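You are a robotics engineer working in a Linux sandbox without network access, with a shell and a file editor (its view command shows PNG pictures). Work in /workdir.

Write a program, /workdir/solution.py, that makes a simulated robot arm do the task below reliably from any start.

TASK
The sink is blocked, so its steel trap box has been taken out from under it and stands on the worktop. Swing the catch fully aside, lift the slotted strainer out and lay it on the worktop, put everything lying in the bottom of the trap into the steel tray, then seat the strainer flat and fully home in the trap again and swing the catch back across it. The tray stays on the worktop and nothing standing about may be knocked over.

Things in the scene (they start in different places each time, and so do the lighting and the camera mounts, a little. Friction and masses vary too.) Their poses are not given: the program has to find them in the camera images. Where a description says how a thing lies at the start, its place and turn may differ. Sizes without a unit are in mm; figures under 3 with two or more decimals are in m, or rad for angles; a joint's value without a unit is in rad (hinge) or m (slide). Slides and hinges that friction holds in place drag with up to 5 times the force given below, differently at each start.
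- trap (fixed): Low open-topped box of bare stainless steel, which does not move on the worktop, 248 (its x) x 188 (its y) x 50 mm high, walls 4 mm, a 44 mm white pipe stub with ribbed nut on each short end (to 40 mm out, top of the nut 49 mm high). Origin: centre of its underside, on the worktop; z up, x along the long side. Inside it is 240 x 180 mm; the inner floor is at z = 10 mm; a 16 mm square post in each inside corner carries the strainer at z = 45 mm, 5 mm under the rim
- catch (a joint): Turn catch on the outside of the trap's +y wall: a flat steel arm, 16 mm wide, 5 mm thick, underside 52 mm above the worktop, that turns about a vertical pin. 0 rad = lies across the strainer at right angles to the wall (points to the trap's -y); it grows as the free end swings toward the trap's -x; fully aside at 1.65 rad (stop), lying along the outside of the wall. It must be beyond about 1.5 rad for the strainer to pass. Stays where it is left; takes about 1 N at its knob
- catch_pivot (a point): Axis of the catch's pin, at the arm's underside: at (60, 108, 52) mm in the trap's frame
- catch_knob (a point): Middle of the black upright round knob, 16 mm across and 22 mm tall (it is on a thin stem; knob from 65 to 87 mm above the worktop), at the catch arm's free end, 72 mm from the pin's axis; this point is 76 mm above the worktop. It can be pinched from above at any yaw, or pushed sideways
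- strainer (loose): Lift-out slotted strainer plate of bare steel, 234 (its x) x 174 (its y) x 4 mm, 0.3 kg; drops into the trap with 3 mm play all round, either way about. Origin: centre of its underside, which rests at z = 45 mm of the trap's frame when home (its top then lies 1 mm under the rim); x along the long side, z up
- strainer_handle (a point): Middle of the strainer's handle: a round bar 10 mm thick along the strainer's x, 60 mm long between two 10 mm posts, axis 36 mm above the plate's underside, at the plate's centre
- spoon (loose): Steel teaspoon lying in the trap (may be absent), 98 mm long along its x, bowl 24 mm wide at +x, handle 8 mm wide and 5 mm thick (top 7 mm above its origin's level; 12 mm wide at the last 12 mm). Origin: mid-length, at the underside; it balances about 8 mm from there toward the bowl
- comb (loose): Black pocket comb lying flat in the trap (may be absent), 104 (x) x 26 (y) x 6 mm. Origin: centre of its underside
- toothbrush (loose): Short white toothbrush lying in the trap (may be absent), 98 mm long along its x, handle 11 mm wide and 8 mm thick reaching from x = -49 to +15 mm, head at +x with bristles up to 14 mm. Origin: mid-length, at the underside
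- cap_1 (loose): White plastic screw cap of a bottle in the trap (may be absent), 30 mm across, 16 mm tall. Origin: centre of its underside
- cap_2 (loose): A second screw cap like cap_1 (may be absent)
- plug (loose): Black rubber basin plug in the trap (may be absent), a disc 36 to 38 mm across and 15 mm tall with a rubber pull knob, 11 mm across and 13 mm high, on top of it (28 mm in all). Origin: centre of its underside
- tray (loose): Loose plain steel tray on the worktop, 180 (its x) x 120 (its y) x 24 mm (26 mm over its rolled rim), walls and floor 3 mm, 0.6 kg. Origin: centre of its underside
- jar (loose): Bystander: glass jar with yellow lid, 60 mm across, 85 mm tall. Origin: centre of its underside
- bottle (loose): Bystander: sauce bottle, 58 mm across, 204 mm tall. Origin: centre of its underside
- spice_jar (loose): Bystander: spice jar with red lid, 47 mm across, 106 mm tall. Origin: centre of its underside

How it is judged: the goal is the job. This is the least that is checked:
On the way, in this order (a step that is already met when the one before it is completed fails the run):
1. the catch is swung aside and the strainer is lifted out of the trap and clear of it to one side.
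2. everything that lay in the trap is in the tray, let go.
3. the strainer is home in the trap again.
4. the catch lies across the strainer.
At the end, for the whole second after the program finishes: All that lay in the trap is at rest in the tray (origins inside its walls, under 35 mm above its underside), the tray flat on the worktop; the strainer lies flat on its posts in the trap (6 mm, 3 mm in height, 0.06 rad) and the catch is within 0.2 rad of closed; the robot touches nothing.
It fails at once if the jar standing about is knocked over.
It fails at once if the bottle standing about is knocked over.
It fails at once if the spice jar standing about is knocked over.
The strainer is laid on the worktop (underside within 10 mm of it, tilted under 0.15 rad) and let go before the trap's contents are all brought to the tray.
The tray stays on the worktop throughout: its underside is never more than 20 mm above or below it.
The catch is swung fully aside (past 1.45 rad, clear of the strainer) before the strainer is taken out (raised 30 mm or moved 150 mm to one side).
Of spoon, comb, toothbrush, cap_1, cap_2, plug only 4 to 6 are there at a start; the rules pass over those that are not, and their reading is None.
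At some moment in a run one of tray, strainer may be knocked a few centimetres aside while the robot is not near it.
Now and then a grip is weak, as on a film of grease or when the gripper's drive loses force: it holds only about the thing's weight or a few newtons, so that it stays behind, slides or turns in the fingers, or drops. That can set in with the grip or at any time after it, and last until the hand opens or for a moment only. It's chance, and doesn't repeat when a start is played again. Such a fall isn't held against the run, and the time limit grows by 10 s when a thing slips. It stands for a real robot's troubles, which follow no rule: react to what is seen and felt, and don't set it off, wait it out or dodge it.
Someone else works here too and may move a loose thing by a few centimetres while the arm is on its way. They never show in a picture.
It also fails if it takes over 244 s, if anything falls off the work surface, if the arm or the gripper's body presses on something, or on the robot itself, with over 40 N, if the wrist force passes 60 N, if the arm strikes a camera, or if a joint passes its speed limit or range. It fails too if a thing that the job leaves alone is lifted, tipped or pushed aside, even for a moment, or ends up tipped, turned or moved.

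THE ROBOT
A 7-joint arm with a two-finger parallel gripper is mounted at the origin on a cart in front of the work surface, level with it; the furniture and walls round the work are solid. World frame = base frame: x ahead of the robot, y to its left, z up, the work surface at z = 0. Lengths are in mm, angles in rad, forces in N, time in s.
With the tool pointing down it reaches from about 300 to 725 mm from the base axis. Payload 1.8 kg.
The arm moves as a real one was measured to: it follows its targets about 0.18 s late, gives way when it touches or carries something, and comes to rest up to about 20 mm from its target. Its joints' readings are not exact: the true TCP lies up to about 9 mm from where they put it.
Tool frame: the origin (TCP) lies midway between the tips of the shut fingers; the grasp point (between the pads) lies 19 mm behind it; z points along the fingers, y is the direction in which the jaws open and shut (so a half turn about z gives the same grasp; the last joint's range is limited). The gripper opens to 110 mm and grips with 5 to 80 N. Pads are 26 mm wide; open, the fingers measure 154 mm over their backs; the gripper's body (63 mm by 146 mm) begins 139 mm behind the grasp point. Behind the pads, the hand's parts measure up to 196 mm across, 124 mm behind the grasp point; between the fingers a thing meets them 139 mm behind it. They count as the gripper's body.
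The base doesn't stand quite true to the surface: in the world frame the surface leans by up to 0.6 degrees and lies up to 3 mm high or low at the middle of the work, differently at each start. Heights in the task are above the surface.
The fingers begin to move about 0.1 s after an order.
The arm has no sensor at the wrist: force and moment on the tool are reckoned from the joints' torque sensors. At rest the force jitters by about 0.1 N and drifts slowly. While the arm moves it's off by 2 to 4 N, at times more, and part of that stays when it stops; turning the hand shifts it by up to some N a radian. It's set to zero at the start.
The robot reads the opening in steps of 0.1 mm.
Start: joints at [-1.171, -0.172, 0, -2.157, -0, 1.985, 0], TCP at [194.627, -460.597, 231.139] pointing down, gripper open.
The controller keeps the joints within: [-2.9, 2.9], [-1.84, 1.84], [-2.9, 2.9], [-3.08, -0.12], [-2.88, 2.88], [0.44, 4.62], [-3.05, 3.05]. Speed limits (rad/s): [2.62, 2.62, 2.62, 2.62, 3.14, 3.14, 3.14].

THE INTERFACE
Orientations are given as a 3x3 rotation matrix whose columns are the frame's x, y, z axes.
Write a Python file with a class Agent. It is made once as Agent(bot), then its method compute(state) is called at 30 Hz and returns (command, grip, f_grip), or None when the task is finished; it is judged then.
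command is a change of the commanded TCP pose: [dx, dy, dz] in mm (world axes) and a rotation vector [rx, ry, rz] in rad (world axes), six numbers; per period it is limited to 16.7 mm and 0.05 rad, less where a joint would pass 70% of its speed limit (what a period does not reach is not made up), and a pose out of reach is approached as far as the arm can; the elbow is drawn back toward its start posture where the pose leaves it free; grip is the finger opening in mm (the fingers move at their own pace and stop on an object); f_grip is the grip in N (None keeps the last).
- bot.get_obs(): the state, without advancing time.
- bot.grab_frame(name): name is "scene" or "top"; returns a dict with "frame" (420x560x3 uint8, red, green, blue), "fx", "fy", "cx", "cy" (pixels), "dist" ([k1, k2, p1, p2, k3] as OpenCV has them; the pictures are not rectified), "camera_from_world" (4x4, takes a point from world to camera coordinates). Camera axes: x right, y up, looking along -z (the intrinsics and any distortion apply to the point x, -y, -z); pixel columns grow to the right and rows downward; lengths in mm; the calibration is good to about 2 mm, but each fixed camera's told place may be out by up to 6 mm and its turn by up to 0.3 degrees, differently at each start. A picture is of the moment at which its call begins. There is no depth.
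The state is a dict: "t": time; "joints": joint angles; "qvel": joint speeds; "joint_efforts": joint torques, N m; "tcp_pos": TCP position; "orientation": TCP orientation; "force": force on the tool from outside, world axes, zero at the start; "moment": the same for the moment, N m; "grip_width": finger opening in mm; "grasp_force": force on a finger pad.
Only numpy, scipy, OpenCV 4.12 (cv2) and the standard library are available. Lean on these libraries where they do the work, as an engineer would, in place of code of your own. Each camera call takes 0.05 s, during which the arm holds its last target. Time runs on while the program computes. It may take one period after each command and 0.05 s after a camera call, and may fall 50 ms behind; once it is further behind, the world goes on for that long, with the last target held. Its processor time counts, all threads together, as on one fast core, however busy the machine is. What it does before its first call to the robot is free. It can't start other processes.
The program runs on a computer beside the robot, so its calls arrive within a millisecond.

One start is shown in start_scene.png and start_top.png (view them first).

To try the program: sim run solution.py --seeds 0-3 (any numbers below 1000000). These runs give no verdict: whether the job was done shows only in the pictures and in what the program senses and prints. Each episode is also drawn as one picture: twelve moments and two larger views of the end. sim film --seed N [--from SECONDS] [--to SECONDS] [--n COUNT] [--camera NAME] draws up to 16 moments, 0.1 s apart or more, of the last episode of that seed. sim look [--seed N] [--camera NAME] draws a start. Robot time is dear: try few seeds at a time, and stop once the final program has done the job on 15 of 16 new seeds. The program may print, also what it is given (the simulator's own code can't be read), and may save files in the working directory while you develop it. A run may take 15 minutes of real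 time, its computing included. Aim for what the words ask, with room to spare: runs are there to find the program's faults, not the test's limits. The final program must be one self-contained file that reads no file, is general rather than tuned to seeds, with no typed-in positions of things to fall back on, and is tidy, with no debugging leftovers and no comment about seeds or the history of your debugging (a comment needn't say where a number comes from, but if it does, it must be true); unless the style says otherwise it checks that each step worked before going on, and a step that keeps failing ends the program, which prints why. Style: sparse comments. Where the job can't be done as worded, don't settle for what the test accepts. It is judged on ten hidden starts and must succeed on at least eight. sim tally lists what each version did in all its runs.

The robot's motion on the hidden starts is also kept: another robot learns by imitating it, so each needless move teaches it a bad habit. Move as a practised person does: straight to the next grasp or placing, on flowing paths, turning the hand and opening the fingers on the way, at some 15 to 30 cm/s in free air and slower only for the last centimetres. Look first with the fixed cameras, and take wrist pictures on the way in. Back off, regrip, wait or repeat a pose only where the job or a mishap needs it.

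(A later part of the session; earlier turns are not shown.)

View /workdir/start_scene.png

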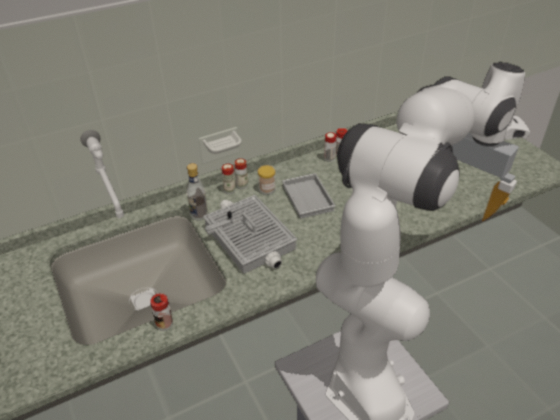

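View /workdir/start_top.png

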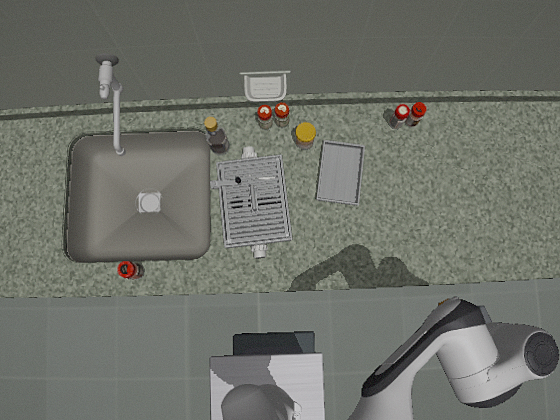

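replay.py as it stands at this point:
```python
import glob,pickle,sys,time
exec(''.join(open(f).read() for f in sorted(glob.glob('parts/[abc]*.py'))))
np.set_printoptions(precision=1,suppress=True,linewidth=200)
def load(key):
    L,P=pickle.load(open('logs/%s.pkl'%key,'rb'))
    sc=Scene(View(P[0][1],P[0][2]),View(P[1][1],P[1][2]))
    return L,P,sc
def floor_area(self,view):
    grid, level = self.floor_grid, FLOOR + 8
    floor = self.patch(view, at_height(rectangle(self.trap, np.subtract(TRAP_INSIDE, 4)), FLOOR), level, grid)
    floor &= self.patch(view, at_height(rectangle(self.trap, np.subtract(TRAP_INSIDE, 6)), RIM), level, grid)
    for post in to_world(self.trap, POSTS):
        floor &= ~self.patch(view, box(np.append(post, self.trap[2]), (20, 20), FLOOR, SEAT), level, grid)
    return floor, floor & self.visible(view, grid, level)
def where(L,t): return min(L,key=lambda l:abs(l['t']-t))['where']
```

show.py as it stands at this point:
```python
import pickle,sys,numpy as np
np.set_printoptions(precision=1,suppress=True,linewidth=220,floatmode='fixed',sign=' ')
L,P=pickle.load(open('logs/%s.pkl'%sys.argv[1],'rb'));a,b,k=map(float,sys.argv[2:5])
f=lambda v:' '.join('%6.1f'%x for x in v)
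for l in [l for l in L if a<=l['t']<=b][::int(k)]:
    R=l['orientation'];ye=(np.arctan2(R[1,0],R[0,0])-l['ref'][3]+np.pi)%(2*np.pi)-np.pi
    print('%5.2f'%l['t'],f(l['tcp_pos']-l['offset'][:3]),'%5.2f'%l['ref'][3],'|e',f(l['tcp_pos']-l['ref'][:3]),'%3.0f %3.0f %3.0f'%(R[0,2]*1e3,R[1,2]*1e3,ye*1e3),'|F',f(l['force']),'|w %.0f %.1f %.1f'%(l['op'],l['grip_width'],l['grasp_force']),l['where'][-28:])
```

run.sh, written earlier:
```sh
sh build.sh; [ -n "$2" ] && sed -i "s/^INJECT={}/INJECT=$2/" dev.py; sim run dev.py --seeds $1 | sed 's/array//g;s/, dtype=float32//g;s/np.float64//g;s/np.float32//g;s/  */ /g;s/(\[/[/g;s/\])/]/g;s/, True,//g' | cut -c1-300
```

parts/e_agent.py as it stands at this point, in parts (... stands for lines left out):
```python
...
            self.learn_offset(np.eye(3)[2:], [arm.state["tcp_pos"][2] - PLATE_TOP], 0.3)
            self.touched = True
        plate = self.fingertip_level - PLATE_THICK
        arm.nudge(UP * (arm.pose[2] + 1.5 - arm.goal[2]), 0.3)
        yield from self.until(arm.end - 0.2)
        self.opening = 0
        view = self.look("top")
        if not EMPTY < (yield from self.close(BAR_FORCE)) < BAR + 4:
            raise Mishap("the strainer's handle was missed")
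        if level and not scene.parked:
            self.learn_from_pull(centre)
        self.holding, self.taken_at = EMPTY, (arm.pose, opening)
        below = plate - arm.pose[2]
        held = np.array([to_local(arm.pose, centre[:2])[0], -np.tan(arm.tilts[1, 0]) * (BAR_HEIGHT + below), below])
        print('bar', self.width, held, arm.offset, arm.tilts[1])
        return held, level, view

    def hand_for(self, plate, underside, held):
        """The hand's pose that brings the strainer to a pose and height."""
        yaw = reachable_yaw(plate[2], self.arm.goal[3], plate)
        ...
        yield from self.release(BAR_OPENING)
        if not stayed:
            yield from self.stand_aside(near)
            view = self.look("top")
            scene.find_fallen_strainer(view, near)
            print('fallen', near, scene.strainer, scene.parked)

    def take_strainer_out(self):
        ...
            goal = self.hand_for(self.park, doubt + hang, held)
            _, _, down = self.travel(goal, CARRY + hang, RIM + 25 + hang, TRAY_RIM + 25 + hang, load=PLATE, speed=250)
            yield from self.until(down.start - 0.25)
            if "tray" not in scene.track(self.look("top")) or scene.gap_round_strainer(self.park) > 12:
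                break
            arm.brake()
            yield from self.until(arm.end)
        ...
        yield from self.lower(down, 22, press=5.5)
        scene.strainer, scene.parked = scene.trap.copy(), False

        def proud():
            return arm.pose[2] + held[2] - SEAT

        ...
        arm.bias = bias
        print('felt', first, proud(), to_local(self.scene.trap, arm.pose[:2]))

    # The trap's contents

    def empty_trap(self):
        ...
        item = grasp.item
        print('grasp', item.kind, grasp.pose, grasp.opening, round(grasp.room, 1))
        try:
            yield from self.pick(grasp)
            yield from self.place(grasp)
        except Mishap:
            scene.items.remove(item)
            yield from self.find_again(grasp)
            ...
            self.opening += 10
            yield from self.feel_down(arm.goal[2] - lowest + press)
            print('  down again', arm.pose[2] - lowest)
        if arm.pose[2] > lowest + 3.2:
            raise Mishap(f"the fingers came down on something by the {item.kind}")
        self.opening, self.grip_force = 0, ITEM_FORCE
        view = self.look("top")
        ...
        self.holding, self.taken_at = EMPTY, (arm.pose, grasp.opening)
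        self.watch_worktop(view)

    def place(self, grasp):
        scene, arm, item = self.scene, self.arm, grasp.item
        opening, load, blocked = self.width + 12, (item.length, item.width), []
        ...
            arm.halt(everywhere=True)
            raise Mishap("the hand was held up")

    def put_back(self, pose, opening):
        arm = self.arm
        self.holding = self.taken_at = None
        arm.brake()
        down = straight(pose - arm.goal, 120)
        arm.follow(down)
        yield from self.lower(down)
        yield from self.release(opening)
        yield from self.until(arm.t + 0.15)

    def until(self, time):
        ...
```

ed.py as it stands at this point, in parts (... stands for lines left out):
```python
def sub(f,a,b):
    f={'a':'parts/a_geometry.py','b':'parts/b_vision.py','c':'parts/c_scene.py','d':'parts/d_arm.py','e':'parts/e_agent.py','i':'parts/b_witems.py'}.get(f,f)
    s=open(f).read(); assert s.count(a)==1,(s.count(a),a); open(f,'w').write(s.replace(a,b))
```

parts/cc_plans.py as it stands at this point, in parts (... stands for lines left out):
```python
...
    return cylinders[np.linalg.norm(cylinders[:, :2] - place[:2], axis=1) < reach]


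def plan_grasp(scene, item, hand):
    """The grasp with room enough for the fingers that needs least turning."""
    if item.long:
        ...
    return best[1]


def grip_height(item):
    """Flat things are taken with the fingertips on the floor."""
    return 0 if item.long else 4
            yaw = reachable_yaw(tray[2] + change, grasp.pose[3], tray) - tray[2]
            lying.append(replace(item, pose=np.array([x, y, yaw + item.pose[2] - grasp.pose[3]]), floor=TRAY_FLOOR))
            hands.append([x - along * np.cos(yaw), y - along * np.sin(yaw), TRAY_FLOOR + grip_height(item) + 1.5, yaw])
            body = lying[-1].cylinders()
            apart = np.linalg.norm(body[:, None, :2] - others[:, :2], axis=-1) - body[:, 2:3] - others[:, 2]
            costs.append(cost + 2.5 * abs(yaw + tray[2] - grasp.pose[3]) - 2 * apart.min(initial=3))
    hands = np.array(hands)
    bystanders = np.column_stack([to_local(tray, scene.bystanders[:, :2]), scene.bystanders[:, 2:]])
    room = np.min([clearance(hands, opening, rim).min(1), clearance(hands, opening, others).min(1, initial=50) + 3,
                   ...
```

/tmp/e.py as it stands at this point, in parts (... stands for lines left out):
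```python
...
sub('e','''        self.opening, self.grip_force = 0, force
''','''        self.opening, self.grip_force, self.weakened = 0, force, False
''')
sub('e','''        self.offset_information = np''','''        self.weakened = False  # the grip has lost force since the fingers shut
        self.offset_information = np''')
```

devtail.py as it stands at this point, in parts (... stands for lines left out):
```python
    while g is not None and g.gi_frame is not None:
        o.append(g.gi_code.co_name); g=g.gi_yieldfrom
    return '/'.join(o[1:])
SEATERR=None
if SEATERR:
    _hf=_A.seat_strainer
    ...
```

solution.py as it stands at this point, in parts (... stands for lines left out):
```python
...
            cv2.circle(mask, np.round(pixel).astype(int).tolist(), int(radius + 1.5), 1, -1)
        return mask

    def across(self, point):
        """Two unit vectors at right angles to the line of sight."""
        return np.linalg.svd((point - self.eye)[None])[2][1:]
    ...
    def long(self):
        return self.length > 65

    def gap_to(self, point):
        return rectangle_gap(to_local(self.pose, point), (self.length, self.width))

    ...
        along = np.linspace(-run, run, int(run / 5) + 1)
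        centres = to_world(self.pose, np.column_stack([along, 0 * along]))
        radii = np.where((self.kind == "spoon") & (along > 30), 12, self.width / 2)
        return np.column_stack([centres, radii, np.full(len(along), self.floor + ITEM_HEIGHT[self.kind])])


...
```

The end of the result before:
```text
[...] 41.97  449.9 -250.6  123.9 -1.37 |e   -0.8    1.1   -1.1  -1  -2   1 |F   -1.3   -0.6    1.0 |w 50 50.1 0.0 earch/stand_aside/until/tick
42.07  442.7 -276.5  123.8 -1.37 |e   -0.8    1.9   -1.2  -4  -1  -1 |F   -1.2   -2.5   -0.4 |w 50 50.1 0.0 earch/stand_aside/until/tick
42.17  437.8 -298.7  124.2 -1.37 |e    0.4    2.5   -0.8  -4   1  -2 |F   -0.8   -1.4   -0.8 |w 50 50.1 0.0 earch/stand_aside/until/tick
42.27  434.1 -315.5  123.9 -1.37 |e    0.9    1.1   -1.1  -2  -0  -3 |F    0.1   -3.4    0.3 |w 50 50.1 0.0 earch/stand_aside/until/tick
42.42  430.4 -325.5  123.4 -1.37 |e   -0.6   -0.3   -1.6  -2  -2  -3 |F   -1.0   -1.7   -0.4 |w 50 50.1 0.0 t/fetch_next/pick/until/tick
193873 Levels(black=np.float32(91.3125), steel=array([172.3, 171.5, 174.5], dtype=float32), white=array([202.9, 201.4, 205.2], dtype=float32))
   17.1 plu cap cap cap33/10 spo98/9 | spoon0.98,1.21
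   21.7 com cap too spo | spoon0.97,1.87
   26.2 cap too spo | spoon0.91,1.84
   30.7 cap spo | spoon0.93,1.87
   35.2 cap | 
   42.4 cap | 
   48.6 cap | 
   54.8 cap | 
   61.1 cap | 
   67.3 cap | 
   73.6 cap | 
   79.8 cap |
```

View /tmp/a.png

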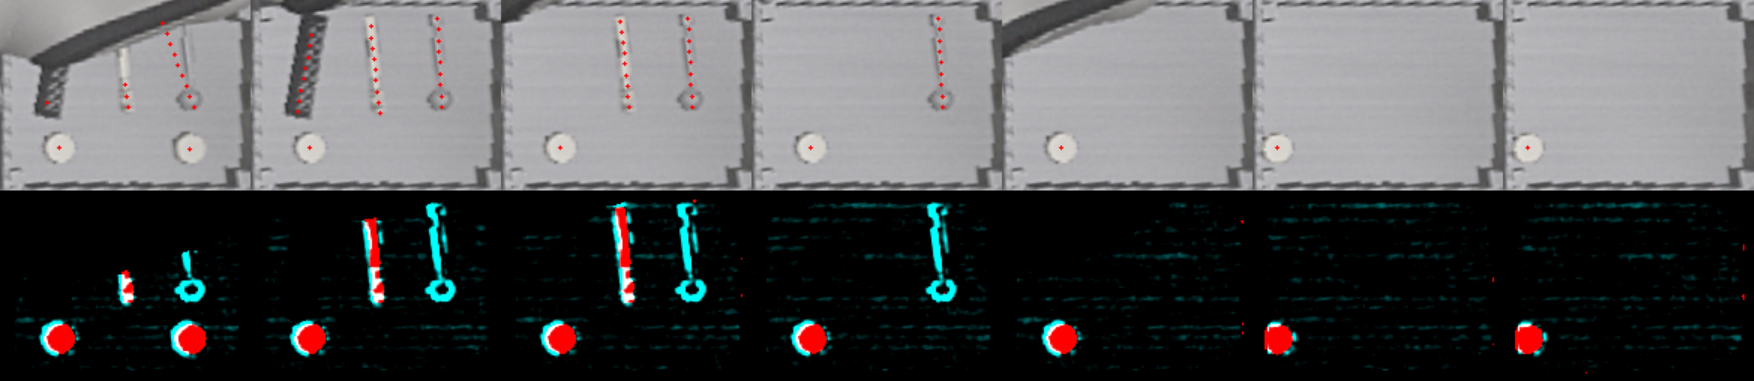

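```bash
cd /workdir && cat > t19.py <<'E'
from replay import *
L,P,sc=load(sys.argv[1]); print(sc.tray, sc.parking_place())
ims=[]
for n,d,o in P:
    if n=='top' and float(sys.argv[2])<=o['t']<=float(sys.argv[3]):
        v=View(d,o); im=d['frame'][...,::-1].copy()
        print(o['t'],o['tcp_pos'],where(L,o['t']),sc.track(v),sc.tray,sc.tray_sure)
        cv2.polylines(im,[v.project(at_height(rectangle(sc.tray,TRAY),26)).round().astype(np.int32)],True,(0,0,255))
        ims.append(cv2.resize(im[100:340,200:520],None,fx=1.6,fy=1.6))
cv2.imwrite('/tmp/a.png',np.hstack(ims[:4]))
E
python3 t19.py 198421 0 16.1; python3 show.py 192989 7.2 8 2;
```

View /tmp/a.png

```text
[ 514.5 -412.1    0.2] [ 465.9 -610.4    0.1]
0.0 [ 193.9 -458.9  229.5] persist/open_catch/swing_catch/until/tick [] [ 514.4 -412.1    0.2] True
8.025 [621.2 -49.9  56.5] persist/take_strainer_out/grip_strainer/until/tick [] [ 514.4 -412.2    0.2] True
tray moved [ 485.  -449.2    0.2] False
10.675 [ 510.1 -465.4  131.7] persist/take_strainer_out/lay_strainer/until/tick ['tray'] [ 485.  -449.2    0.2] False
12.125 [ 498.  -422.8  133.6] persist/take_strainer_out/lay_strainer/until/tick [] [ 485.  -449.2    0.2] False
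tray moved [ 513.8 -412.2    0.2] True
15.9083 [539.8  60.7 131.3] persist/take_strainer_out/lose_strainer/stand_aside/until/tick ['tray'] [ 513.8 -412.2    0.2] True
 7.21  521.2 -165.1   56.4  0.14 |e   -1.5    0.0   -1.5  -9   4  -6 |F   -3.6   -0.0    0.3 |w 46 46.0 0.0 out/grip_strainer/lower/tick
 7.28  522.3 -165.5   54.5  0.14 |e   -1.2    0.1   -2.8  -7   3  -6 |F   -6.4    1.2    6.1 |w 46 46.0 4.0 out/grip_strainer/lower/tick
 7.34  523.0 -165.8   55.0  0.14 |e   -1.7    0.7   -0.8  -6   2  -6 |F   -4.4    0.5    2.6 |w 46 46.0 1.0 out/grip_strainer/lower/tick
 7.41  524.0 -166.1   55.2  0.14 |e   -1.7    0.9    1.3  -3   2  -5 |F   -4.2    0.6    1.9 |w 46 46.0 0.3 out/grip_strainer/lower/tick
 7.47  530.7 -169.9   48.6  0.14 |e   -0.9    0.7   -0.5  -1   1  -5 |F   -5.1    1.0    6.9 |w 46 46.0 3.3 out/grip_strainer/until/tick
 7.54  531.3 -170.0   48.6  0.14 |e   -0.4    0.5   -0.4   1   0  -5 |F   -5.5    0.2    6.2 |w 46 46.0 3.3 out/grip_strainer/until/tick
 7.61  531.7 -170.2   49.4  0.14 |e    0.0    0.4    0.3   2  -0  -5 |F   -3.9    0.3    1.0 |w 46 46.0 0.3 out/grip_strainer/until/tick
 7.67  531.5 -170.1   49.3  0.14 |e    0.1    0.3    0.3   2  -0  -5 |F   -2.6    0.2    0.8 |w 46 46.0 0.4 out/grip_strainer/until/tick
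 7.74  530.7 -169.7   49.5  0.14 |e    0.7   -0.1    0.5   1   0  -4 |F   -1.9   -0.8    0.8 |w 46 46.0 0.2 out/grip_strainer/until/tick
 7.86  528.0 -168.5   50.5  0.14 |e    1.5   -1.0    0.5   1   1  -4 |F   -3.0   -0.4    0.3 |w 0 46.0 0.0 iner_out/grip_strainer/close
 7.92  526.9 -168.1   50.7  0.14 |e    1.0   -0.9    0.1   0   1  -4 |F   -4.7    0.5   -0.0 |w 0 46.0 0.0 iner_out/grip_strainer/close
 7.99  526.9 -167.9   50.7  0.14 |e    1.0   -0.8    0.1   0   1  -4 |F   -3.3   -0.5   -0.1 |w 0 31.7 0.0 iner_out/grip_strainer/close
```

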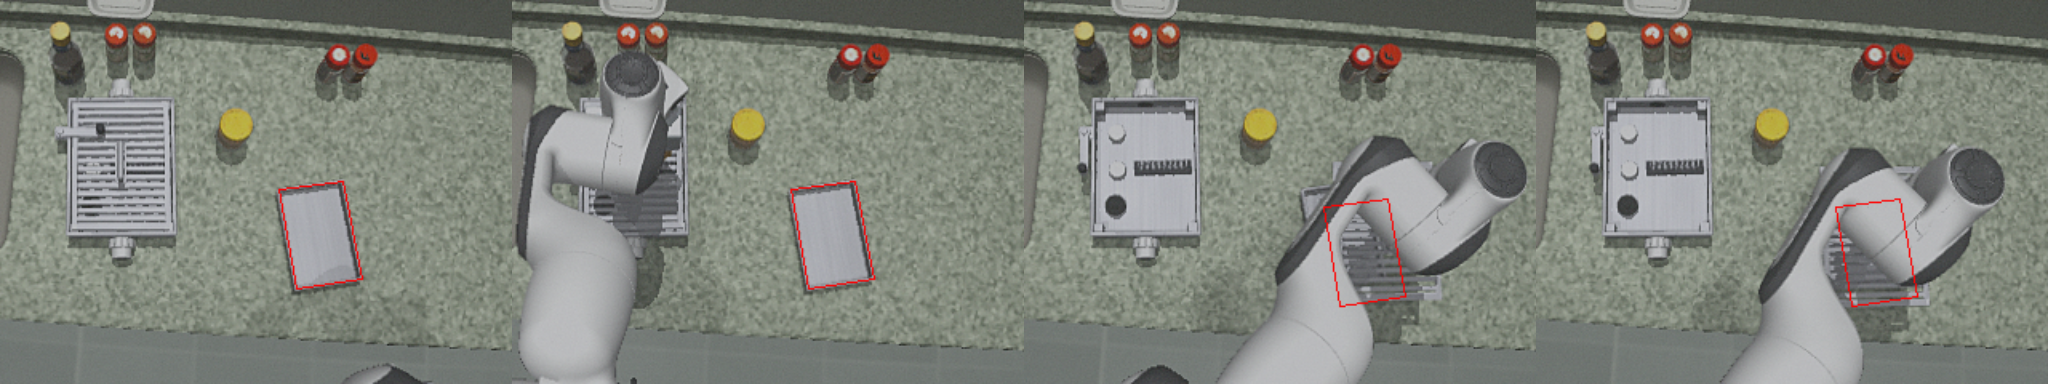

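```bash
cd /workdir && cat > /tmp/e.py <<'E'
import sys,re; sys.path.insert(0,'/workdir')
from ed import sub
sub('b','''    def across(self, point):''','''    def hide(self, solid):
        cv2.fillConvexPoly(self.hidden, cv2.convexHull(self.project(solid).round().astype(np.int32)), 1)

    def across(self, point):''')
sub('e','''            if "tray" not in scene.track(self.look("top")) or scene.gap_round_strainer(self.park) > 12:
''','''            view = self.look("top")
            view.hide(box(arm.pose, np.add(PLATE, 50), arm.pose[2] - 25 - hang, arm.pose[2]))
            if "tray" not in scene.track(view) or scene.gap_round_strainer(self.park) > 12:
''')
s=open('parts/e_agent.py').read()
a=s.index('        def proud():'); b=s.index("    # The trap's contents")
s=s[:a]+'''        on_rim = 1.8 < arm.pose[2] + held[2] - SEAT < 7 and not self.weakened
        print('seat', arm.pose[2] + held[2] - SEAT, to_local(scene.trap, arm.pose[:2]))
        for _ in range(3):
            if on_rim:
                yield from self.feel_for_seat(goal)
            yield from self.release(BAR_OPENING, wait=False)
            proud = (yield from self.feel_for_plate()) - SEAT
            print('proud', proud)
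            if abs(proud) < 1.4:
                return
            on_rim = 0 < proud < 7
            if not on_rim:
                break
            yield from self.take_handle()
        self.holding = None
        raise Mishap("the strainer is not home")

    def feel_for_seat(self, centre):
        """Slides the strainer in a widening circle, pressing lightly, until it drops in."""
        arm = self.arm

        def curve(share):
            radius, angle = np.outer([13, 20], np.clip(share, 0, 1) ** 0.6)
            return np.column_stack([radius * np.cos(angle), radius * np.sin(angle), 0 * share, 0 * share])

        spiral = Stroke(curve(np.ones(1))[0], 6, 0.4, curve=curve)
        arm.firm, bias = LEVEL, arm.bias
        arm.nudge((centre - arm.goal) * (1 - UP) - 8 * UP, 0.4)
        arm.follow(spiral)
        yield from self.until(arm.t + 0.6)
        level = arm.pose[2]
        while arm.t < spiral.end and arm.pose[2] > level - 1.5:
            yield from self.tick()
        print('felt', arm.t - spiral.start, level, arm.pose[2], to_local(self.scene.trap, arm.pose[:2]))
        arm.halt(everywhere=True)
        arm.bias = bias

'''+s[b:]
open('parts/e_agent.py','w').write(s)
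sub('e','''        arm.nudge(UP * (arm.pose[2] + 1.5 - arm.goal[2]), 0.3)
        yield from self.until(arm.end - 0.2)
        self.opening = 0
        view = self.look("top")
        if not EMPTY < (yield from self.close(BAR_FORCE)) < BAR + 4:
            raise Mishap("the strainer's handle was missed")
        if level and not scene.parked:
            self.learn_from_pull(centre)
        self.holding, self.taken_at = EMPTY, (arm.pose, opening)
''','''        view = yield from self.take_handle()
        if level and not scene.parked:
            self.learn_from_pull(centre)
        self.taken_at = arm.pose, opening
''')
sub('e','''    def hand_for(self''','''    def take_handle(self):
        """Lifts the fingertips just off the plate and shuts them; returns a picture taken meanwhile."""
        arm = self.arm
        arm.nudge(UP * (arm.pose[2] + 1.5 - arm.goal[2]), 0.3)
        yield from self.until(arm.end - 0.2)
        self.opening = 0
        view = self.look("top")
        if not EMPTY < (yield from self.close(BAR_FORCE)) < BAR + 4:
            raise Mishap("the strainer's handle was missed")
        self.holding = EMPTY
        return view

    def hand_for(self''')
sub('e','''        self.holding = self.taken_at = None
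        arm.brake()
        down = straight(pose - arm.goal, 120)
        arm.follow(down)
        yield from self.lower(down)
        yield from self.release(opening)
''','''        self.taken_at, self.holding = None, max(self.width - 7, EMPTY)
        arm.brake()
        if self.grip_force == BAR_FORCE or arm.pose[2] > pose[2] + 12:
            down = straight(pose - arm.goal, 120)
            arm.follow(down)
            yield from self.lower(down)
        yield from self.release(opening)
''')
sub('e','''    def put_back(self, pose, opening):
''','''    def put_back(self, pose, opening):
        """Sets a weakly held thing down again; a light one that has hardly left the ground is simply let go."""
''')
sub('parts/cc_plans.py','''def grip_height(item):''','''def plan_drag(scene, item, hand):
    """For a thing too near a wall: where the shut fingertips can press on it, and how to draw it away."""
    options = [(reachable_yaw(change, hand[3], item.pose), shift)
               for change in np.arange(0, np.pi, np.pi / 16) for shift in (0, -5, 5, -10, 10)]
    poses = np.array([[*(item.pose[:2] + turn(yaw) @ [shift, 0]), item.top, yaw] for yaw, shift in options])
    fixtures = nearby(scene.fixtures(), item.pose, 130)
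    room = clearance(poses, 0, fixtures).min(1, initial=5)
    pose = poses[np.argmax(room - np.abs(np.subtract(options, [hand[3], 0])) @ [0.5, 0.15])]
    things = np.vstack([fixtures, cylinders_of([other for other in scene.items if other is not item])])

    def freedom(move):
        return sum(gap_between(item.cylinders() + share * move, things) for share in (0.2, 0.4, 0.7, 1))

    return pose, max((np.append(turn(way) @ [28, 0], [0, 0]) for way in np.arange(0, 2 * np.pi, np.pi / 8)), key=freedom)


def grip_height(item):''')
sub('parts/cc_plans.py','''def plan_grasp(''','''def gap_between(these, those):
    apart = np.linalg.norm(these[:, None, :2] - those[:, :2], axis=-1)
    return (apart - these[:, 2:3] - those[:, 2]).min(initial=50)


def plan_grasp(''')
sub('parts/cc_plans.py','''            body = lying[-1].cylinders()
            apart = np.linalg.norm(body[:, None, :2] - others[:, :2], axis=-1) - body[:, 2:3] - others[:, 2]
            costs.append(cost + 2.5 * abs(yaw + tray[2] - grasp.pose[3]) - 2 * apart.min(initial=3))
''','''            apart = min(gap_between(lying[-1].cylinders(), others), 3)
            costs.append(cost + 2.5 * abs(yaw + tray[2] - grasp.pose[3]) - 2 * apart)
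''')
sub('i','''    def gap_to(''','''    @property
    def top(self):
        return self.floor + ITEM_HEIGHT[self.kind]

    def gap_to(''')
sub('i','np.full(len(along), self.floor + ITEM_HEIGHT[self.kind])','np.full(len(along), self.top)')
sub('e','''        try:
            yield from self.pick(grasp)
''','''        try:
            if grasp.room < (3 if self.obstructed else -3):
                yield from self.drag(item)
                raise Mishap(f"the {item.kind} had to be drawn clear first")
            yield from self.pick(grasp)
''')
sub('e','''        if arm.pose[2] > lowest + 3.2:
            raise Mishap''','''        self.obstructed = arm.pose[2] > lowest + 3.2
        if self.obstructed:
            raise Mishap''')
sub('e','''        self.weakened = False  #''','''        self.obstructed = False  # the last reach for a thing was stopped short
        self.weakened = False  #''')
sub('e','''    def place(self, grasp):''','''    def drag(self, item):
        arm = self.arm
        pose, move = plan_drag(self.scene, item, arm.goal)
        self.obstructed = False
        up, _, down = self.travel(self.aimed(pose + UP * 8), RIM + 25, RIM + 12, RIM + 10, opening=1)
        yield from self.until(up.start + up.time_to(28))
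        self.opening = 0
        yield from self.lower(down, 22)
        print('drag', pose, move, arm.pose)
        if arm.pose[2] < item.top + 4:
            arm.nudge(-4 * UP, 0.2)
            arm.follow(straight(move, 40, 0.1))
            yield from self.until(arm.end)
            arm.halt()
        print('dragged', arm.pose)
        yield from self.rise(RIM + 12)

    def place(self, grasp):''')
E
python3 /tmp/e.py; cat >> devtail.py <<'E'
WALL=None
if WALL:
    _pl=_A.place; _seen=[]
    def _place(s,g):
        if g.item.kind in WALL and g.item.kind not in _seen:
            _seen.append(g.item.kind); sc=s.scene; a=s.arm
            loc=to_local(sc.trap,g.item.pose[:2]); print('WALL',g.item.kind,loc)
            s.taken_at=None; yield from s.release(g.opening); yield from s.rise(RIM+15)
            pose,move=plan_drag(sc,g.item,a.goal)
            pose=np.array([*g.item.pose[:2],g.item.top,reachable_yaw(sc.trap[2],a.goal[3],pose)])
            sx=np.sign(loc[0]); 
            if abs(loc[0])>40: move=[sx*(120-abs(loc[0])-max(g.item.width/2,14)),(np.sign(loc[1])*(72-abs(loc[1])-g.item.width/2) if not g.item.long else 0)]
            else: move=[0,np.sign(loc[1])*(90-abs(loc[1])-g.item.length/2)]; pose[3]=reachable_yaw(sc.trap[2]+np.pi/2,a.goal[3],pose)
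            global plan_drag_
            old=globals()['plan_drag']; globals()['plan_drag']=lambda *x:(pose,np.append(turn(sc.trap[2])@move,[0,0]))
            yield from s.drag(g.item); globals()['plan_drag']=old
            raise Mishap('WALL')
        yield from _pl(s,g)
    _A.place=_place
E
sed -i 's/^SEATERR=None/SEATERR=[(0,6.5),(6,-6),(-7,1),(-5,-5),(2,-8)]/;s/^WALL=None/WALL=("plug","cap","toothbrush")/' devtail.py;  sh run.sh 41,42,43 | grep -v '^ width\|^ placed\|^ knob\|^ touch\|^ stretch'; sed -i 's/^SEATERR=\[.*/SEATERR=None/;s/^WALL=(.*/WALL=None/' devtail.py
```

```text
seed 41: ran (225.87 s, 0.53 s of it while the program computed)
 peaks (forces smoothed over 0.04 s; joint_speed as a share of its limit): {'wrist_N': 10.76, 'joint_speed': 0.54}; upsets: ['tray was moved 15 mm at 1.7 s']
 printed:
 bar 6.063000000000001 [-0.95 -0. -5.9 ] [ 8.78 -6.25 5.87 0. ] [0. 0.]
 tray moved [ 592.55 -262.85 0.61] True
 9.2 s, while trying to lay the strainer on the worktop: the grip was weak
 bar 2.9610000000000003 [-0.67 -0. -4.93] [ 8.78 -6.25 5.87 0. ] [0. 0.]
 laid 4.172155627718986
 items 14.3333 [('plug', 37, 37 [-2., 53.]), ('comb', 104, 26 [-70., -30.]), ('cap', 30, 30 [64., 53.]), ('cap', 30, 30 [-66., 53.]), ('toothbrush', 98, 11 [ -1., -30.]), ('spoon', 98, 9 [ 64., -32.])] [('spoon', [0.95, 1.89])] True 0.85
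 grasp plug [586.52 25.33 14. -1.37] 57 7.2
 down [-1.54 0.13 -1.21 0. ]
 WALL plug [-1.76 53.02]
 drag [586.52 25.33 38. -1.44] [-2.43 18.32 0. 0. ] [587.47 25.15 35.05 -1.44]
 dragged [583.61 45.03 35.75 -1.43]
 23.7 s, while trying to bring a thing to the tray: WALL
 items 23.6667 [('plug', 37, 37 [-6., 54.]), ('comb', 104, 26 [-70., -30.]), ('cap', 30, 30 [-66., 53.]), ('cap', 30, 30 [64., 53.]), ('toothbrush', 98, 11 [ -1., -30.]), ('spoon', 98, 9 [ 64., -32.])] [('spoon', [0.94, 1.87])] True 0.85
 grasp plug [581.68 25.96 14. -1.96] 57 4.8
 down [ 0.58 0.26 -1.2 0. ]
 items 28.3833 [('comb', 104, 26 [-70., -30.]), ('toothbrush', 98, 11 [ -1., -30.]), ('spoon', 98, 9 [ 64., -32.]), ('cap', 30, 30 [-66., 52.]), ('cap', 30, 30 [64., 53.])] [('spoon', [0.96, 1.25])] True 0.85
 grasp cap [652.17 34.06 14. -1.77] 50 8.5
 down [-0.78 0.49 -0.61 -0. ]
 WALL cap [64.47 53.05]
 drag [652.17 34.06 26. 0.13] [39.66 9.24 0. 0. ] [654.86 33.87 25.04 -0.59]
 dragged [691.66 42.68 25.79 -0.6 ]
 37.5 s, while trying to bring a thing to the tray: WALL
 items 37.5167 [('comb', 104, 26 [-70., -30.]), ('cap', 30, 30 [-66., 52.]), ('cap', 30, 30 [102., 57.]), ('toothbrush', 98, 11 [ -1., -31.]), ('spoon', 98, 9 [ 64., -32.])] [('spoon', [0.95, 1.9 ])] True 0.85
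 grasp cap [522.95 16.28 14. -0.98] 50 8.3
 down [ 0.58 -0.68 -1.42 0. ]
 items 42.2417 [('comb', 104, 26 [-70., -30.]), ('toothbrush', 98, 11 [ -1., -31.]), ('spoon', 98, 9 [ 64., -32.]), ('cap', 30, 30 [102., 57.])] [('spoon', [0.93, 1.83])] True 0.85
 grasp comb [533. -75.69 10. -1.26] 42 6.3
 down [-1.15 -0.42 -2.33 0. ]
 items 46.775 [('cap', 30, 30 [102., 57.]), ('toothbrush', 98, 11 [ -1., -31.]), ('spoon', 98, 9 [ 64., -32.])] [('spoon', [0.95, 1.86])] True 0.85
 grasp toothbrush [598.16 -57.68 10. -1.54] 31 25.0
 down [-0.08 0.05 -1.55 -0.01]
 WALL toothbrush [ -1.12 -30.79]
 drag [598.16 -57.68 24. -1.44] [ 1.34 -10.12 0. 0. ] [598.56 -57.99 17.12 -1.44]
 dragged [598.98 -66.56 18.02 -1.44]
 55.1 s, while trying to bring a thing to the tray: WALL
 items 55.1083 [('cap', 30, 30 [101., 57.]), ('toothbrush', 98, 11 [ -2., -40.]), ('spoon', 98, 9 [ 64., -32.])] [('spoon', [0.95, 1.86])] True 0.85
 grasp spoon [662.6 -45.77 10. -1.49] 29 16.2
 down [0.34 0.23 0.16 0. ]
 items 60.075 [('toothbrush', 98, 11 [ -2., -40.]), ('cap', 30, 30 [102., 57.])] [] True 0.85
 grasp toothbrush [598.22 -66.8 10. -1.54] 31 34.8
 down [-1.35 0.56 -1.54 -0.01]
 62.8 s, while trying to bring a thing to the tray: the grip was weak
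 items 62.7583 [('toothbrush', 98, 11 [ -2., -40.]), ('cap', 30, 30 [102., 57.])] [] True 0.85
 grasp toothbrush [598.22 -66.8 10. -1.54] 31 34.8
 down [-0.97 -0.71 -1.12 -0. ]
 items 66.2583 [('cap', 30, 30 [102., 57.])] [] True 0.85
 grasp cap [688.57 42.89 14. -2.55] 50 -5.9
 drag [680.26 37.33 26. -2.55] [-19.8 -19.8 0. 0. ] [682. 37.24 25.49 -2.55]
 dragged [661.73 17.1 25.52 -2.56]
 73.1 s, while trying to bring a thing to the tray: the cap had to be drawn clear first
 items 73.1083 [('cap', 30, 30 [82., 39.])] [] True 0.85
 grasp cap [671.13 22.89 14. -2.55] 46 6.6
 down [-0.07 0.39 -1.04 -0. ]
 items 78.3083 [] [] True 0.85
 bar 2.8200000000000003 [-0.34 -0. -5.3 ] [ 8.78 -6.25 5.87 0. ] [0. 0.]
 SEATERR [-7.34 1. -5.3 ]
 seat 2.039674619964771 [ 9.48 -1.2 ]
 felt 2.9369999999999976 52.35979656756237 50.54535120958901 [12.12 -1.7 ]
 proud -14.708606157874726
 fallen [595.23 -27. 0.13] [595.23 -27. 0.13] False
 91.5 s, while trying to seat the strainer: the strainer is not home
 bar 3.948 [-0.46 -0. -5.49] [ 8.78 -6.25 5.87 0. ] [0. 0.]
 laid 3.8662172221147983
 felt plate 4.05909941094319
 strainer moved [ 493.27 -519.02 -0.06] True
 bar 2.8200000000000003 [-0.59 -0. -5.47] [ 8.78 -6.25 5.87 0. ] [0. 0.]
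 SEATERR [-7.59 1. -5.47]
 seat 4.122246837579006 [ 9.05 -1.73]
 felt 1.303600000000003 54.619000027755895 53.00019251704034 [9.64 1.8 ]
 proud 1.7846835302797501
 felt 3.270300000000006 55.2968694440817 53.45505414055972 [13.17 0.52]
 proud -14.846349610419416
 fallen [595.23 -27. 0.13] [595.23 -27. 0.13] False
 120.9 s, while trying to seat the strainer: the strainer is not home
 bar 3.1020000000000003 [-0.25 -0. -5.5 ] [ 8.78 -6.25 5.87 0. ] [0. 0.]
 laid 4.04176360636491
 felt plate 4.4580548516512515
 strainer moved [ 490.28 -516.9 -0.07] True
 bar 2.8200000000000003 [-0.8 -0. -5.48] [ 8.78 -6.25 5.87 0. ] [0. 0.]
 SEATERR [-7.8 1. -5.48]
 seat 1.8313239493073539 [ 9.43 -1.13]
 felt 2.937000000000012 52.290952043850396 50.74503747623254 [12.73 -1.7 ]
 proud -14.5462163317843
 fallen [595.23 -27. 0.13] [595.23 -27. 0.13] False
 146.9 s, while trying to seat the strainer: the strainer is not home
 bar 3.6660000000000004 [-0.42 -0. -5.49] [ 8.78 -6.25 5.87 0. ] [0. 0.]
 laid 3.8936716260398114
 felt plate 4.069626571579157
 strainer moved [ 492.4 -518.72 -0.06] True
 bar 2.8200000000000003 [-0.63 -0. -5.48] [ 8.78 -6.25 5.87 0. ] [0. 0.]
 SEATERR [-7.63 1. -5.48]
 seat 1.7107995824571276 [ 9.84 -1.19]
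 proud 1.8484363291159198
 felt 1.1036000000000001 54.251262509830084 51.70847224464779 [ 8.37 -1.18]
 proud -15.56246542001626
 fallen [595.23 -27. 0.13] [595.23 -27. 0.13] False
 172.7 s, while trying to seat the strainer: the strainer is not home
 bar 3.1020000000000003 [-0.33 -0. -5.32] [ 8.78 -6.25 5.87 0. ] [0. 0.]
 laid 4.6031391230438885
 felt plate 4.139553373287772
 strainer moved [ 489.44 -516.09 -0.07] True
 bar 2.8200000000000003 [-0.67 -0. -5.48] [ 8.78 -6.25 5.87 0. ] [0. 0.]
 SEATERR [-7.67 1. -5.48]
 seat 1.7461348887272337 [ 9.29 -1.07]
 proud 1.8563707350263527
 felt 1.1036000000000001 54.51246549218838 52.908941741508144 [ 8.98 -1.24]
 proud -15.582213613686335
 fallen [595.23 -27. 0.13] [595.23 -27. 0.13] False
 198.5 s, while trying to seat the strainer: the strainer is not home
 bar 3.1020000000000003 [-0.18 -0. -5.46] [ 8.78 -6.25 5.87 0. ] [0. 0.]
 laid 4.329881533841203
 felt plate 4.136342126933016
 strainer moved [ 489.04 -516.28 -0.07] True
 bar 2.8200000000000003 [-0.72 -0. -5.48] [ 8.78 -6.25 5.87 0. ] [0. 0.]
 SEATERR [-7.72 1. -5.48]
 seat 1.7429380057688064 [ 9.32 -1.13]
 proud 1.8652146280472977
 felt 1.1037000000000035 54.577840216674666 53.05361419767932 [ 8.97 -1.26]
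 proud -15.541585129694866
 fallen [595.23 -27. 0.13] [595.23 -27. 0.13] False
 224.3 s, while trying to seat the strainer: the strainer is not home
 Stopped: could not seat the strainer: the strainer is not home
 log 193873
seed 42: ran (96.37 s, 0.38 s of it while the program computed)
 peaks (forces smoothed over 0.04 s; joint_speed as a share of its limit): {'wrist_N': 12.74, 'joint_speed': 0.45}; upsets: ['tray knocked at 29.8 s']
 printed:
 bar 6.063000000000001 [-1.15 -0. -6.2 ] [ 4.76 -0.24 6.81 0. ] [0. 0.]
 laid -1.5221266904990793
 items 12.3917 [('plug', 37, 37 [-69., 54.]), ('comb', 104, 26 [ 1., -34.]), ('cap', 30, 30 [-1., 51.]), ('cap', 30, 30 [69., 53.])] [('spoon', [0.65, 1. ]), ('cap', [1.]), ('cap', [0.09])] True 0.99
 grasp plug [539.38 0.14 14. -1.18] 53 5.3
 down [-1.15 -1.09 -0.01 0. ]
 WALL plug [-68.83 54.13]
 drag [539.38 0.14 38. 0.08] [-32.52 -3.14 0. 0. ] [540.3 1.53 36.86 0.02]
 dragged [503.86 -3.28 38.83 0.02]
 22.3 s, while trying to bring a thing to the tray: WALL
 items 22.275 [('comb', 104, 26 [ 1., -34.]), ('plug', 37, 37 [-96., 50.]), ('cap', 30, 30 [-1., 51.]), ('cap', 30, 30 [69., 53.])] [('spoon', [0.62, 1.01]), ('cap', [1.]), ('cap', [0.1])] True 0.99
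 grasp cap [606.79 2.31 14. -1.18] 50 12.0
 down [ 0.35 0.3 -1.01 0. ]
 WALL cap [-1.46 51.11]
 drag [606.79 2.31 26. -1.49] [-1.84 23.82 0. 0. ] [607.46 2.93 26.07 -1.5 ]
 dragged [607.33 24.46 26.39 -1.49]
 tray moved [ 559.5 -433.18 -0.09] False
 31.1 s, while trying to bring a thing to the tray: WALL
 items 31.0917 [('comb', 104, 26 [ 1., -34.]), ('plug', 37, 37 [-96., 50.]), ('cap', 30, 30 [69., 53.]), ('cap', 30, 30 [ 2., 72.])] [('spoon', [0.66, 1.03]), ('cap', [1.]), ('cap', [0.73])] True 0.99
 grasp comb [616.01 -82.05 10. -1.49] 46 42.0
 down [0.98 0.93 0.37 0. ]
 tray moved [ 567.85 -450.45 0.13] True
 items 36.125 [('plug', 37, 37 [-96., 50.]), ('cap', 30, 30 [69., 53.]), ('cap', 30, 30 [ 2., 72.])] [('spoon', [0.66, 1.06]), ('cap', [1.]), ('cap', [0.73])] True 0.99
 grasp cap [677.06 9.71 14. -1.57] 46 7.6
 down [ 0.59 -0.19 -1.27 -0.01]
 items 42.325 [('plug', 37, 37 [-96., 50.]), ('cap', 30, 30 [ 2., 72.])] [('spoon', [0.61, 0.76]), ('cap', [0.73]), ('cap', [0.73])] True 0.99
 grasp cap [608.51 23.4 14. -1.57] 50 4.5
 down [ 0.35 -0.67 -0.96 -0. ]
 items 48.2583 [('plug', 37, 37 [-96., 50.])] [('cap', [0.09]), ('cap', [0.09])] True 0.99
 grasp plug [512.78 -6.24 14. -0.2 ] 53 -1.5
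 down [ 1.73 -1.84 3.96 -0. ]
 down again 4.076258787399155
 55.1 s, while trying to bring a thing to the tray: the fingers came down on something by the plug
 items 55.1417 [('plug', 37, 37 [-96., 50.])] [('cap', [0.16]), ('cap', [0.16])] True 0.99
 grasp plug [512.74 -6.23 14. -0.21] 53 -1.5
 drag [512.74 -6.23 38. -0.2 ] [ 25.87 -10.72 0. 0. ] [514.45 -5.45 42.82 -0.2 ]
 dragged [514.45 -5.45 42.82 -0.2 ]
 60.0 s, while trying to bring a thing to the tray: the plug had to be drawn clear first
 items 60.025 [('plug', 37, 37 [-96., 50.])] [('cap', [0.1]), ('cap', [0.1])] True 0.99
 grasp plug [513.01 -6.29 14. -0.25] 53 -1.5
 down [ 1.96 -1.66 3.98 -0. ]
 down again 4.187684945140017
 66.4 s, while trying to bring a thing to the tray: the fingers came down on something by the plug
 items 66.4417 [('plug', 37, 37 [-96., 50.])] [('cap', [0.11]), ('cap', [0.11])] True 0.99
 grasp plug [513.01 -6.29 14. -0.25] 53 -1.5
 drag [513.01 -6.29 38. -0.2 ] [ 25.87 -10.72 0. 0. ] [511.94 -4.81 42.49 -0.2 ]
 dragged [511.94 -4.81 42.49 -0.2 ]
 71.2 s, while trying to bring a thing to the tray: the plug had to be drawn clear first
 items 71.225 [('plug', 37, 37 [-96., 50.])] [('cap', [0.11]), ('cap', [0.11])] True 0.99
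 grasp plug [513. -6.34 14. -0.23] 53 -1.5
 down [ 1.98 -1.68 4.02 -0. ]
 down again 4.11893736321673
 77.6 s, while trying to bring a thing to the tray: the fingers came down on something by the plug
 items 77.6417 [('plug', 37, 37 [-96., 50.])] [('cap', [0.1]), ('cap', [0.1])] True 0.99
 grasp plug [512.96 -6.44 14. -0.19] 53 -1.5
 drag [512.96 -6.44 38. -0.2 ] [ 25.87 -10.72 0. 0. ] [511.88 -4.96 42.5 -0.2 ]
 dragged [511.88 -4.96 42.5 -0.2 ]
 82.4 s, while trying to bring a thing to the tray: the plug had to be drawn clear first
 items 82.425 [('plug', 37, 37 [-96., 50.])] [('cap', [0.11]), ('cap', [0.11])] True 0.99
 grasp plug [512.84 -6.51 14. -0.17] 57 -2.1
 down [ 2.56 -2.4 5.41 -0. ]
 down again 5.225364106654403
 88.8 s, while trying to bring a thing to the tray: the fingers came down on something by the plug
 items 88.8417 [('plug', 37, 37 [-96., 49.])] [('cap', [0.08]), ('cap', [0.08])] True 0.99
 grasp plug [512.83 -6.55 14. -0.16] 57 -2.0
 drag [512.83 -6.55 38. -0.2 ] [ 25.87 -10.72 0. 0. ] [512.57 -5.06 41.9 -0.2 ]
 dragged [538.54 -15.49 41.42 -0.2 ]
 94.9 s, while trying to bring a thing to the tray: the plug had to be drawn clear first
 Stopped: could not bring a thing to the tray: the plug had to be drawn clear first
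 log 198421
seed 43: ran (84.27 s, 0.18 s of it while the program computed)
 peaks (forces smoothed over 0.04 s; joint_speed as a share of its limit): {'wrist_N': 21.71, 'joint_speed': 0.69}; upsets: ['strainer knocked at 28.9 s']
 printed:
 bar 6.063000000000001 [-1.01 -0. -5.61] [ 3.26 -6.37 6.71 0. ] [0. 0.]
 laid 23.95140336379195
 felt plate 20.995597496505326
 strainer moved [443.42 35.87 0.12] True
 fallen [434.09 51.87 -0.06] [443.42 35.87 0.12] True
 13.6 s, while trying to lay the strainer on the worktop: the strainer does not lie flat
 items 14.9667 [('plug', 37, 37 [-63., 52.]), ('comb', 104, 26 [-71., -28.]), ('cap', 30, 30 [67., 49.]), ('cap', 30, 30 [-2., 48.])] [] True 0.88
 grasp plug [ 456.33 -124.58 14. -0.98] 53 6.8
 down [-0.22 0.18 -1.19 0. ]
 WALL plug [-63.04 51.78]
 drag [ 456.33 -124.58 38. 0.14] [-38.33 -3.6 0. 0. ] [ 457.33 -123.17 35.57 0.13]
 dragged [ 415.17 -126.41 30.97 0.13]
 23.9 s, while trying to bring a thing to the tray: WALL
 items 23.9333 [('plug', 37, 37 [-62., 55.]), ('comb', 104, 26 [-71., -28.]), ('cap', 30, 30 [-2., 48.]), ('cap', 30, 30 [67., 50.])] [] True 0.88
 grasp plug [ 456.73 -121.56 14. -0.98] 57 4.6
 down [-0.24 -0.18 -1.27 0. ]
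 26.9 s, while trying to bring a thing to the tray: the grip was weak
 items 26.8833 [('plug', 37, 37 [-62., 55.]), ('comb', 104, 26 [-71., -28.]), ('cap', 30, 30 [-2., 48.]), ('cap', 30, 30 [67., 50.])] [] True 0.88
 grasp plug [ 456.73 -121.56 14. -0.98] 57 4.6
 down [-0.29 0.5 0.01 -0. ]
 strainer moved [455.21 34.27 0.12] True
 items 30.4167 [('comb', 104, 26 [-71., -28.]), ('plug', 37, 37, False, [-108., -57.]), ('cap', 30, 30 [67., 50.]), ('cap', 30, 30 [-2., 48.])] [] True 0.88
 grasp cap [ 517.49 -119.65 14. -0.98] 50 10.2
 down [-1.77 -0.86 0.14 0. ]
 WALL cap [-1.78 48.22]
 drag [ 517.49 -119.65 26. -1.43] [-3.7 26.52 0. 0. ] [ 518.43 -119.44 24.2 -1.43]
 dragged [514.89 -94.7 24.67 -1.43]
 39.1 s, while trying to bring a thing to the tray: WALL
 items 39.15 [('comb', 104, 26 [-71., -32.]), ('cap', 30, 30 [67., 49.]), ('cap', 30, 30 [-3., 72.])] [] True 0.88
 grasp cap [513.09 -96.08 14. -1.37] 50 5.0
 down [ 0.4 -0.51 -1.28 -0. ]
 items 44.1167 [('comb', 104, 26 [-72., -33.]), ('cap', 30, 30 [67., 50.])] [] True 0.88
 grasp cap [ 585.69 -108.79 14. -1.96] 50 8.5
 down [-1.45 -0.63 -0.84 0. ]
 items 49.0167 [('comb', 104, 26 [-72., -33.]), ('plug', 37, 37, False, [-106., -42.])] [] True 0.88
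 grasp comb [ 457.91 -179.56 10. -1.54] 46 4.5
 down [-0.61 0.39 -2.49 0. ]
 items 53.6833 [('plug', 39, 13, False, [-101., -66.])] [] True 0.88
 bar 2.9610000000000003 [-0.86 -0. -5.46] [ 3.26 -6.37 6.71 0. ] [0. 0.]
 SEATERR [ 1.14 -8. -5.46]
 seat 0.8154888432967553 [-0.45 6.95]
 proud 1.6694790740263556
 felt 4.703700000000012 54.53962943904989 52.77403281044168 [-5.61 6.3 ]
 proud -11.488417399768679
 fallen [ 525.91 -167.16 0.14] [ 327.74 -172.71 0.08] False
 73.1 s, while trying to seat the strainer: the strainer is not home
 fallen [ 327.74 -172.71 0.08] [227.63 -82.02 1.28] True
 79.7 s, while trying to seat the strainer: the strainer was not under the fingers
 82.5 s, while trying to seat the strainer: the hand was held up
 82.6 s, while trying to seat the strainer: the hand was held up
 82.8 s, while trying to seat the strainer: the hand was held up
 82.9 s, while trying to seat the strainer: the hand was held up
 Stopped: could not seat the strainer: the hand was held up
 log 192989
seed 41 drawn, picture: /workdir/pics/film_72_41.png
seed 42 drawn, picture: /workdir/pics/film_72_42.png
seed 43 drawn, picture: /workdir/pics/film_72_43.png
3 run
```

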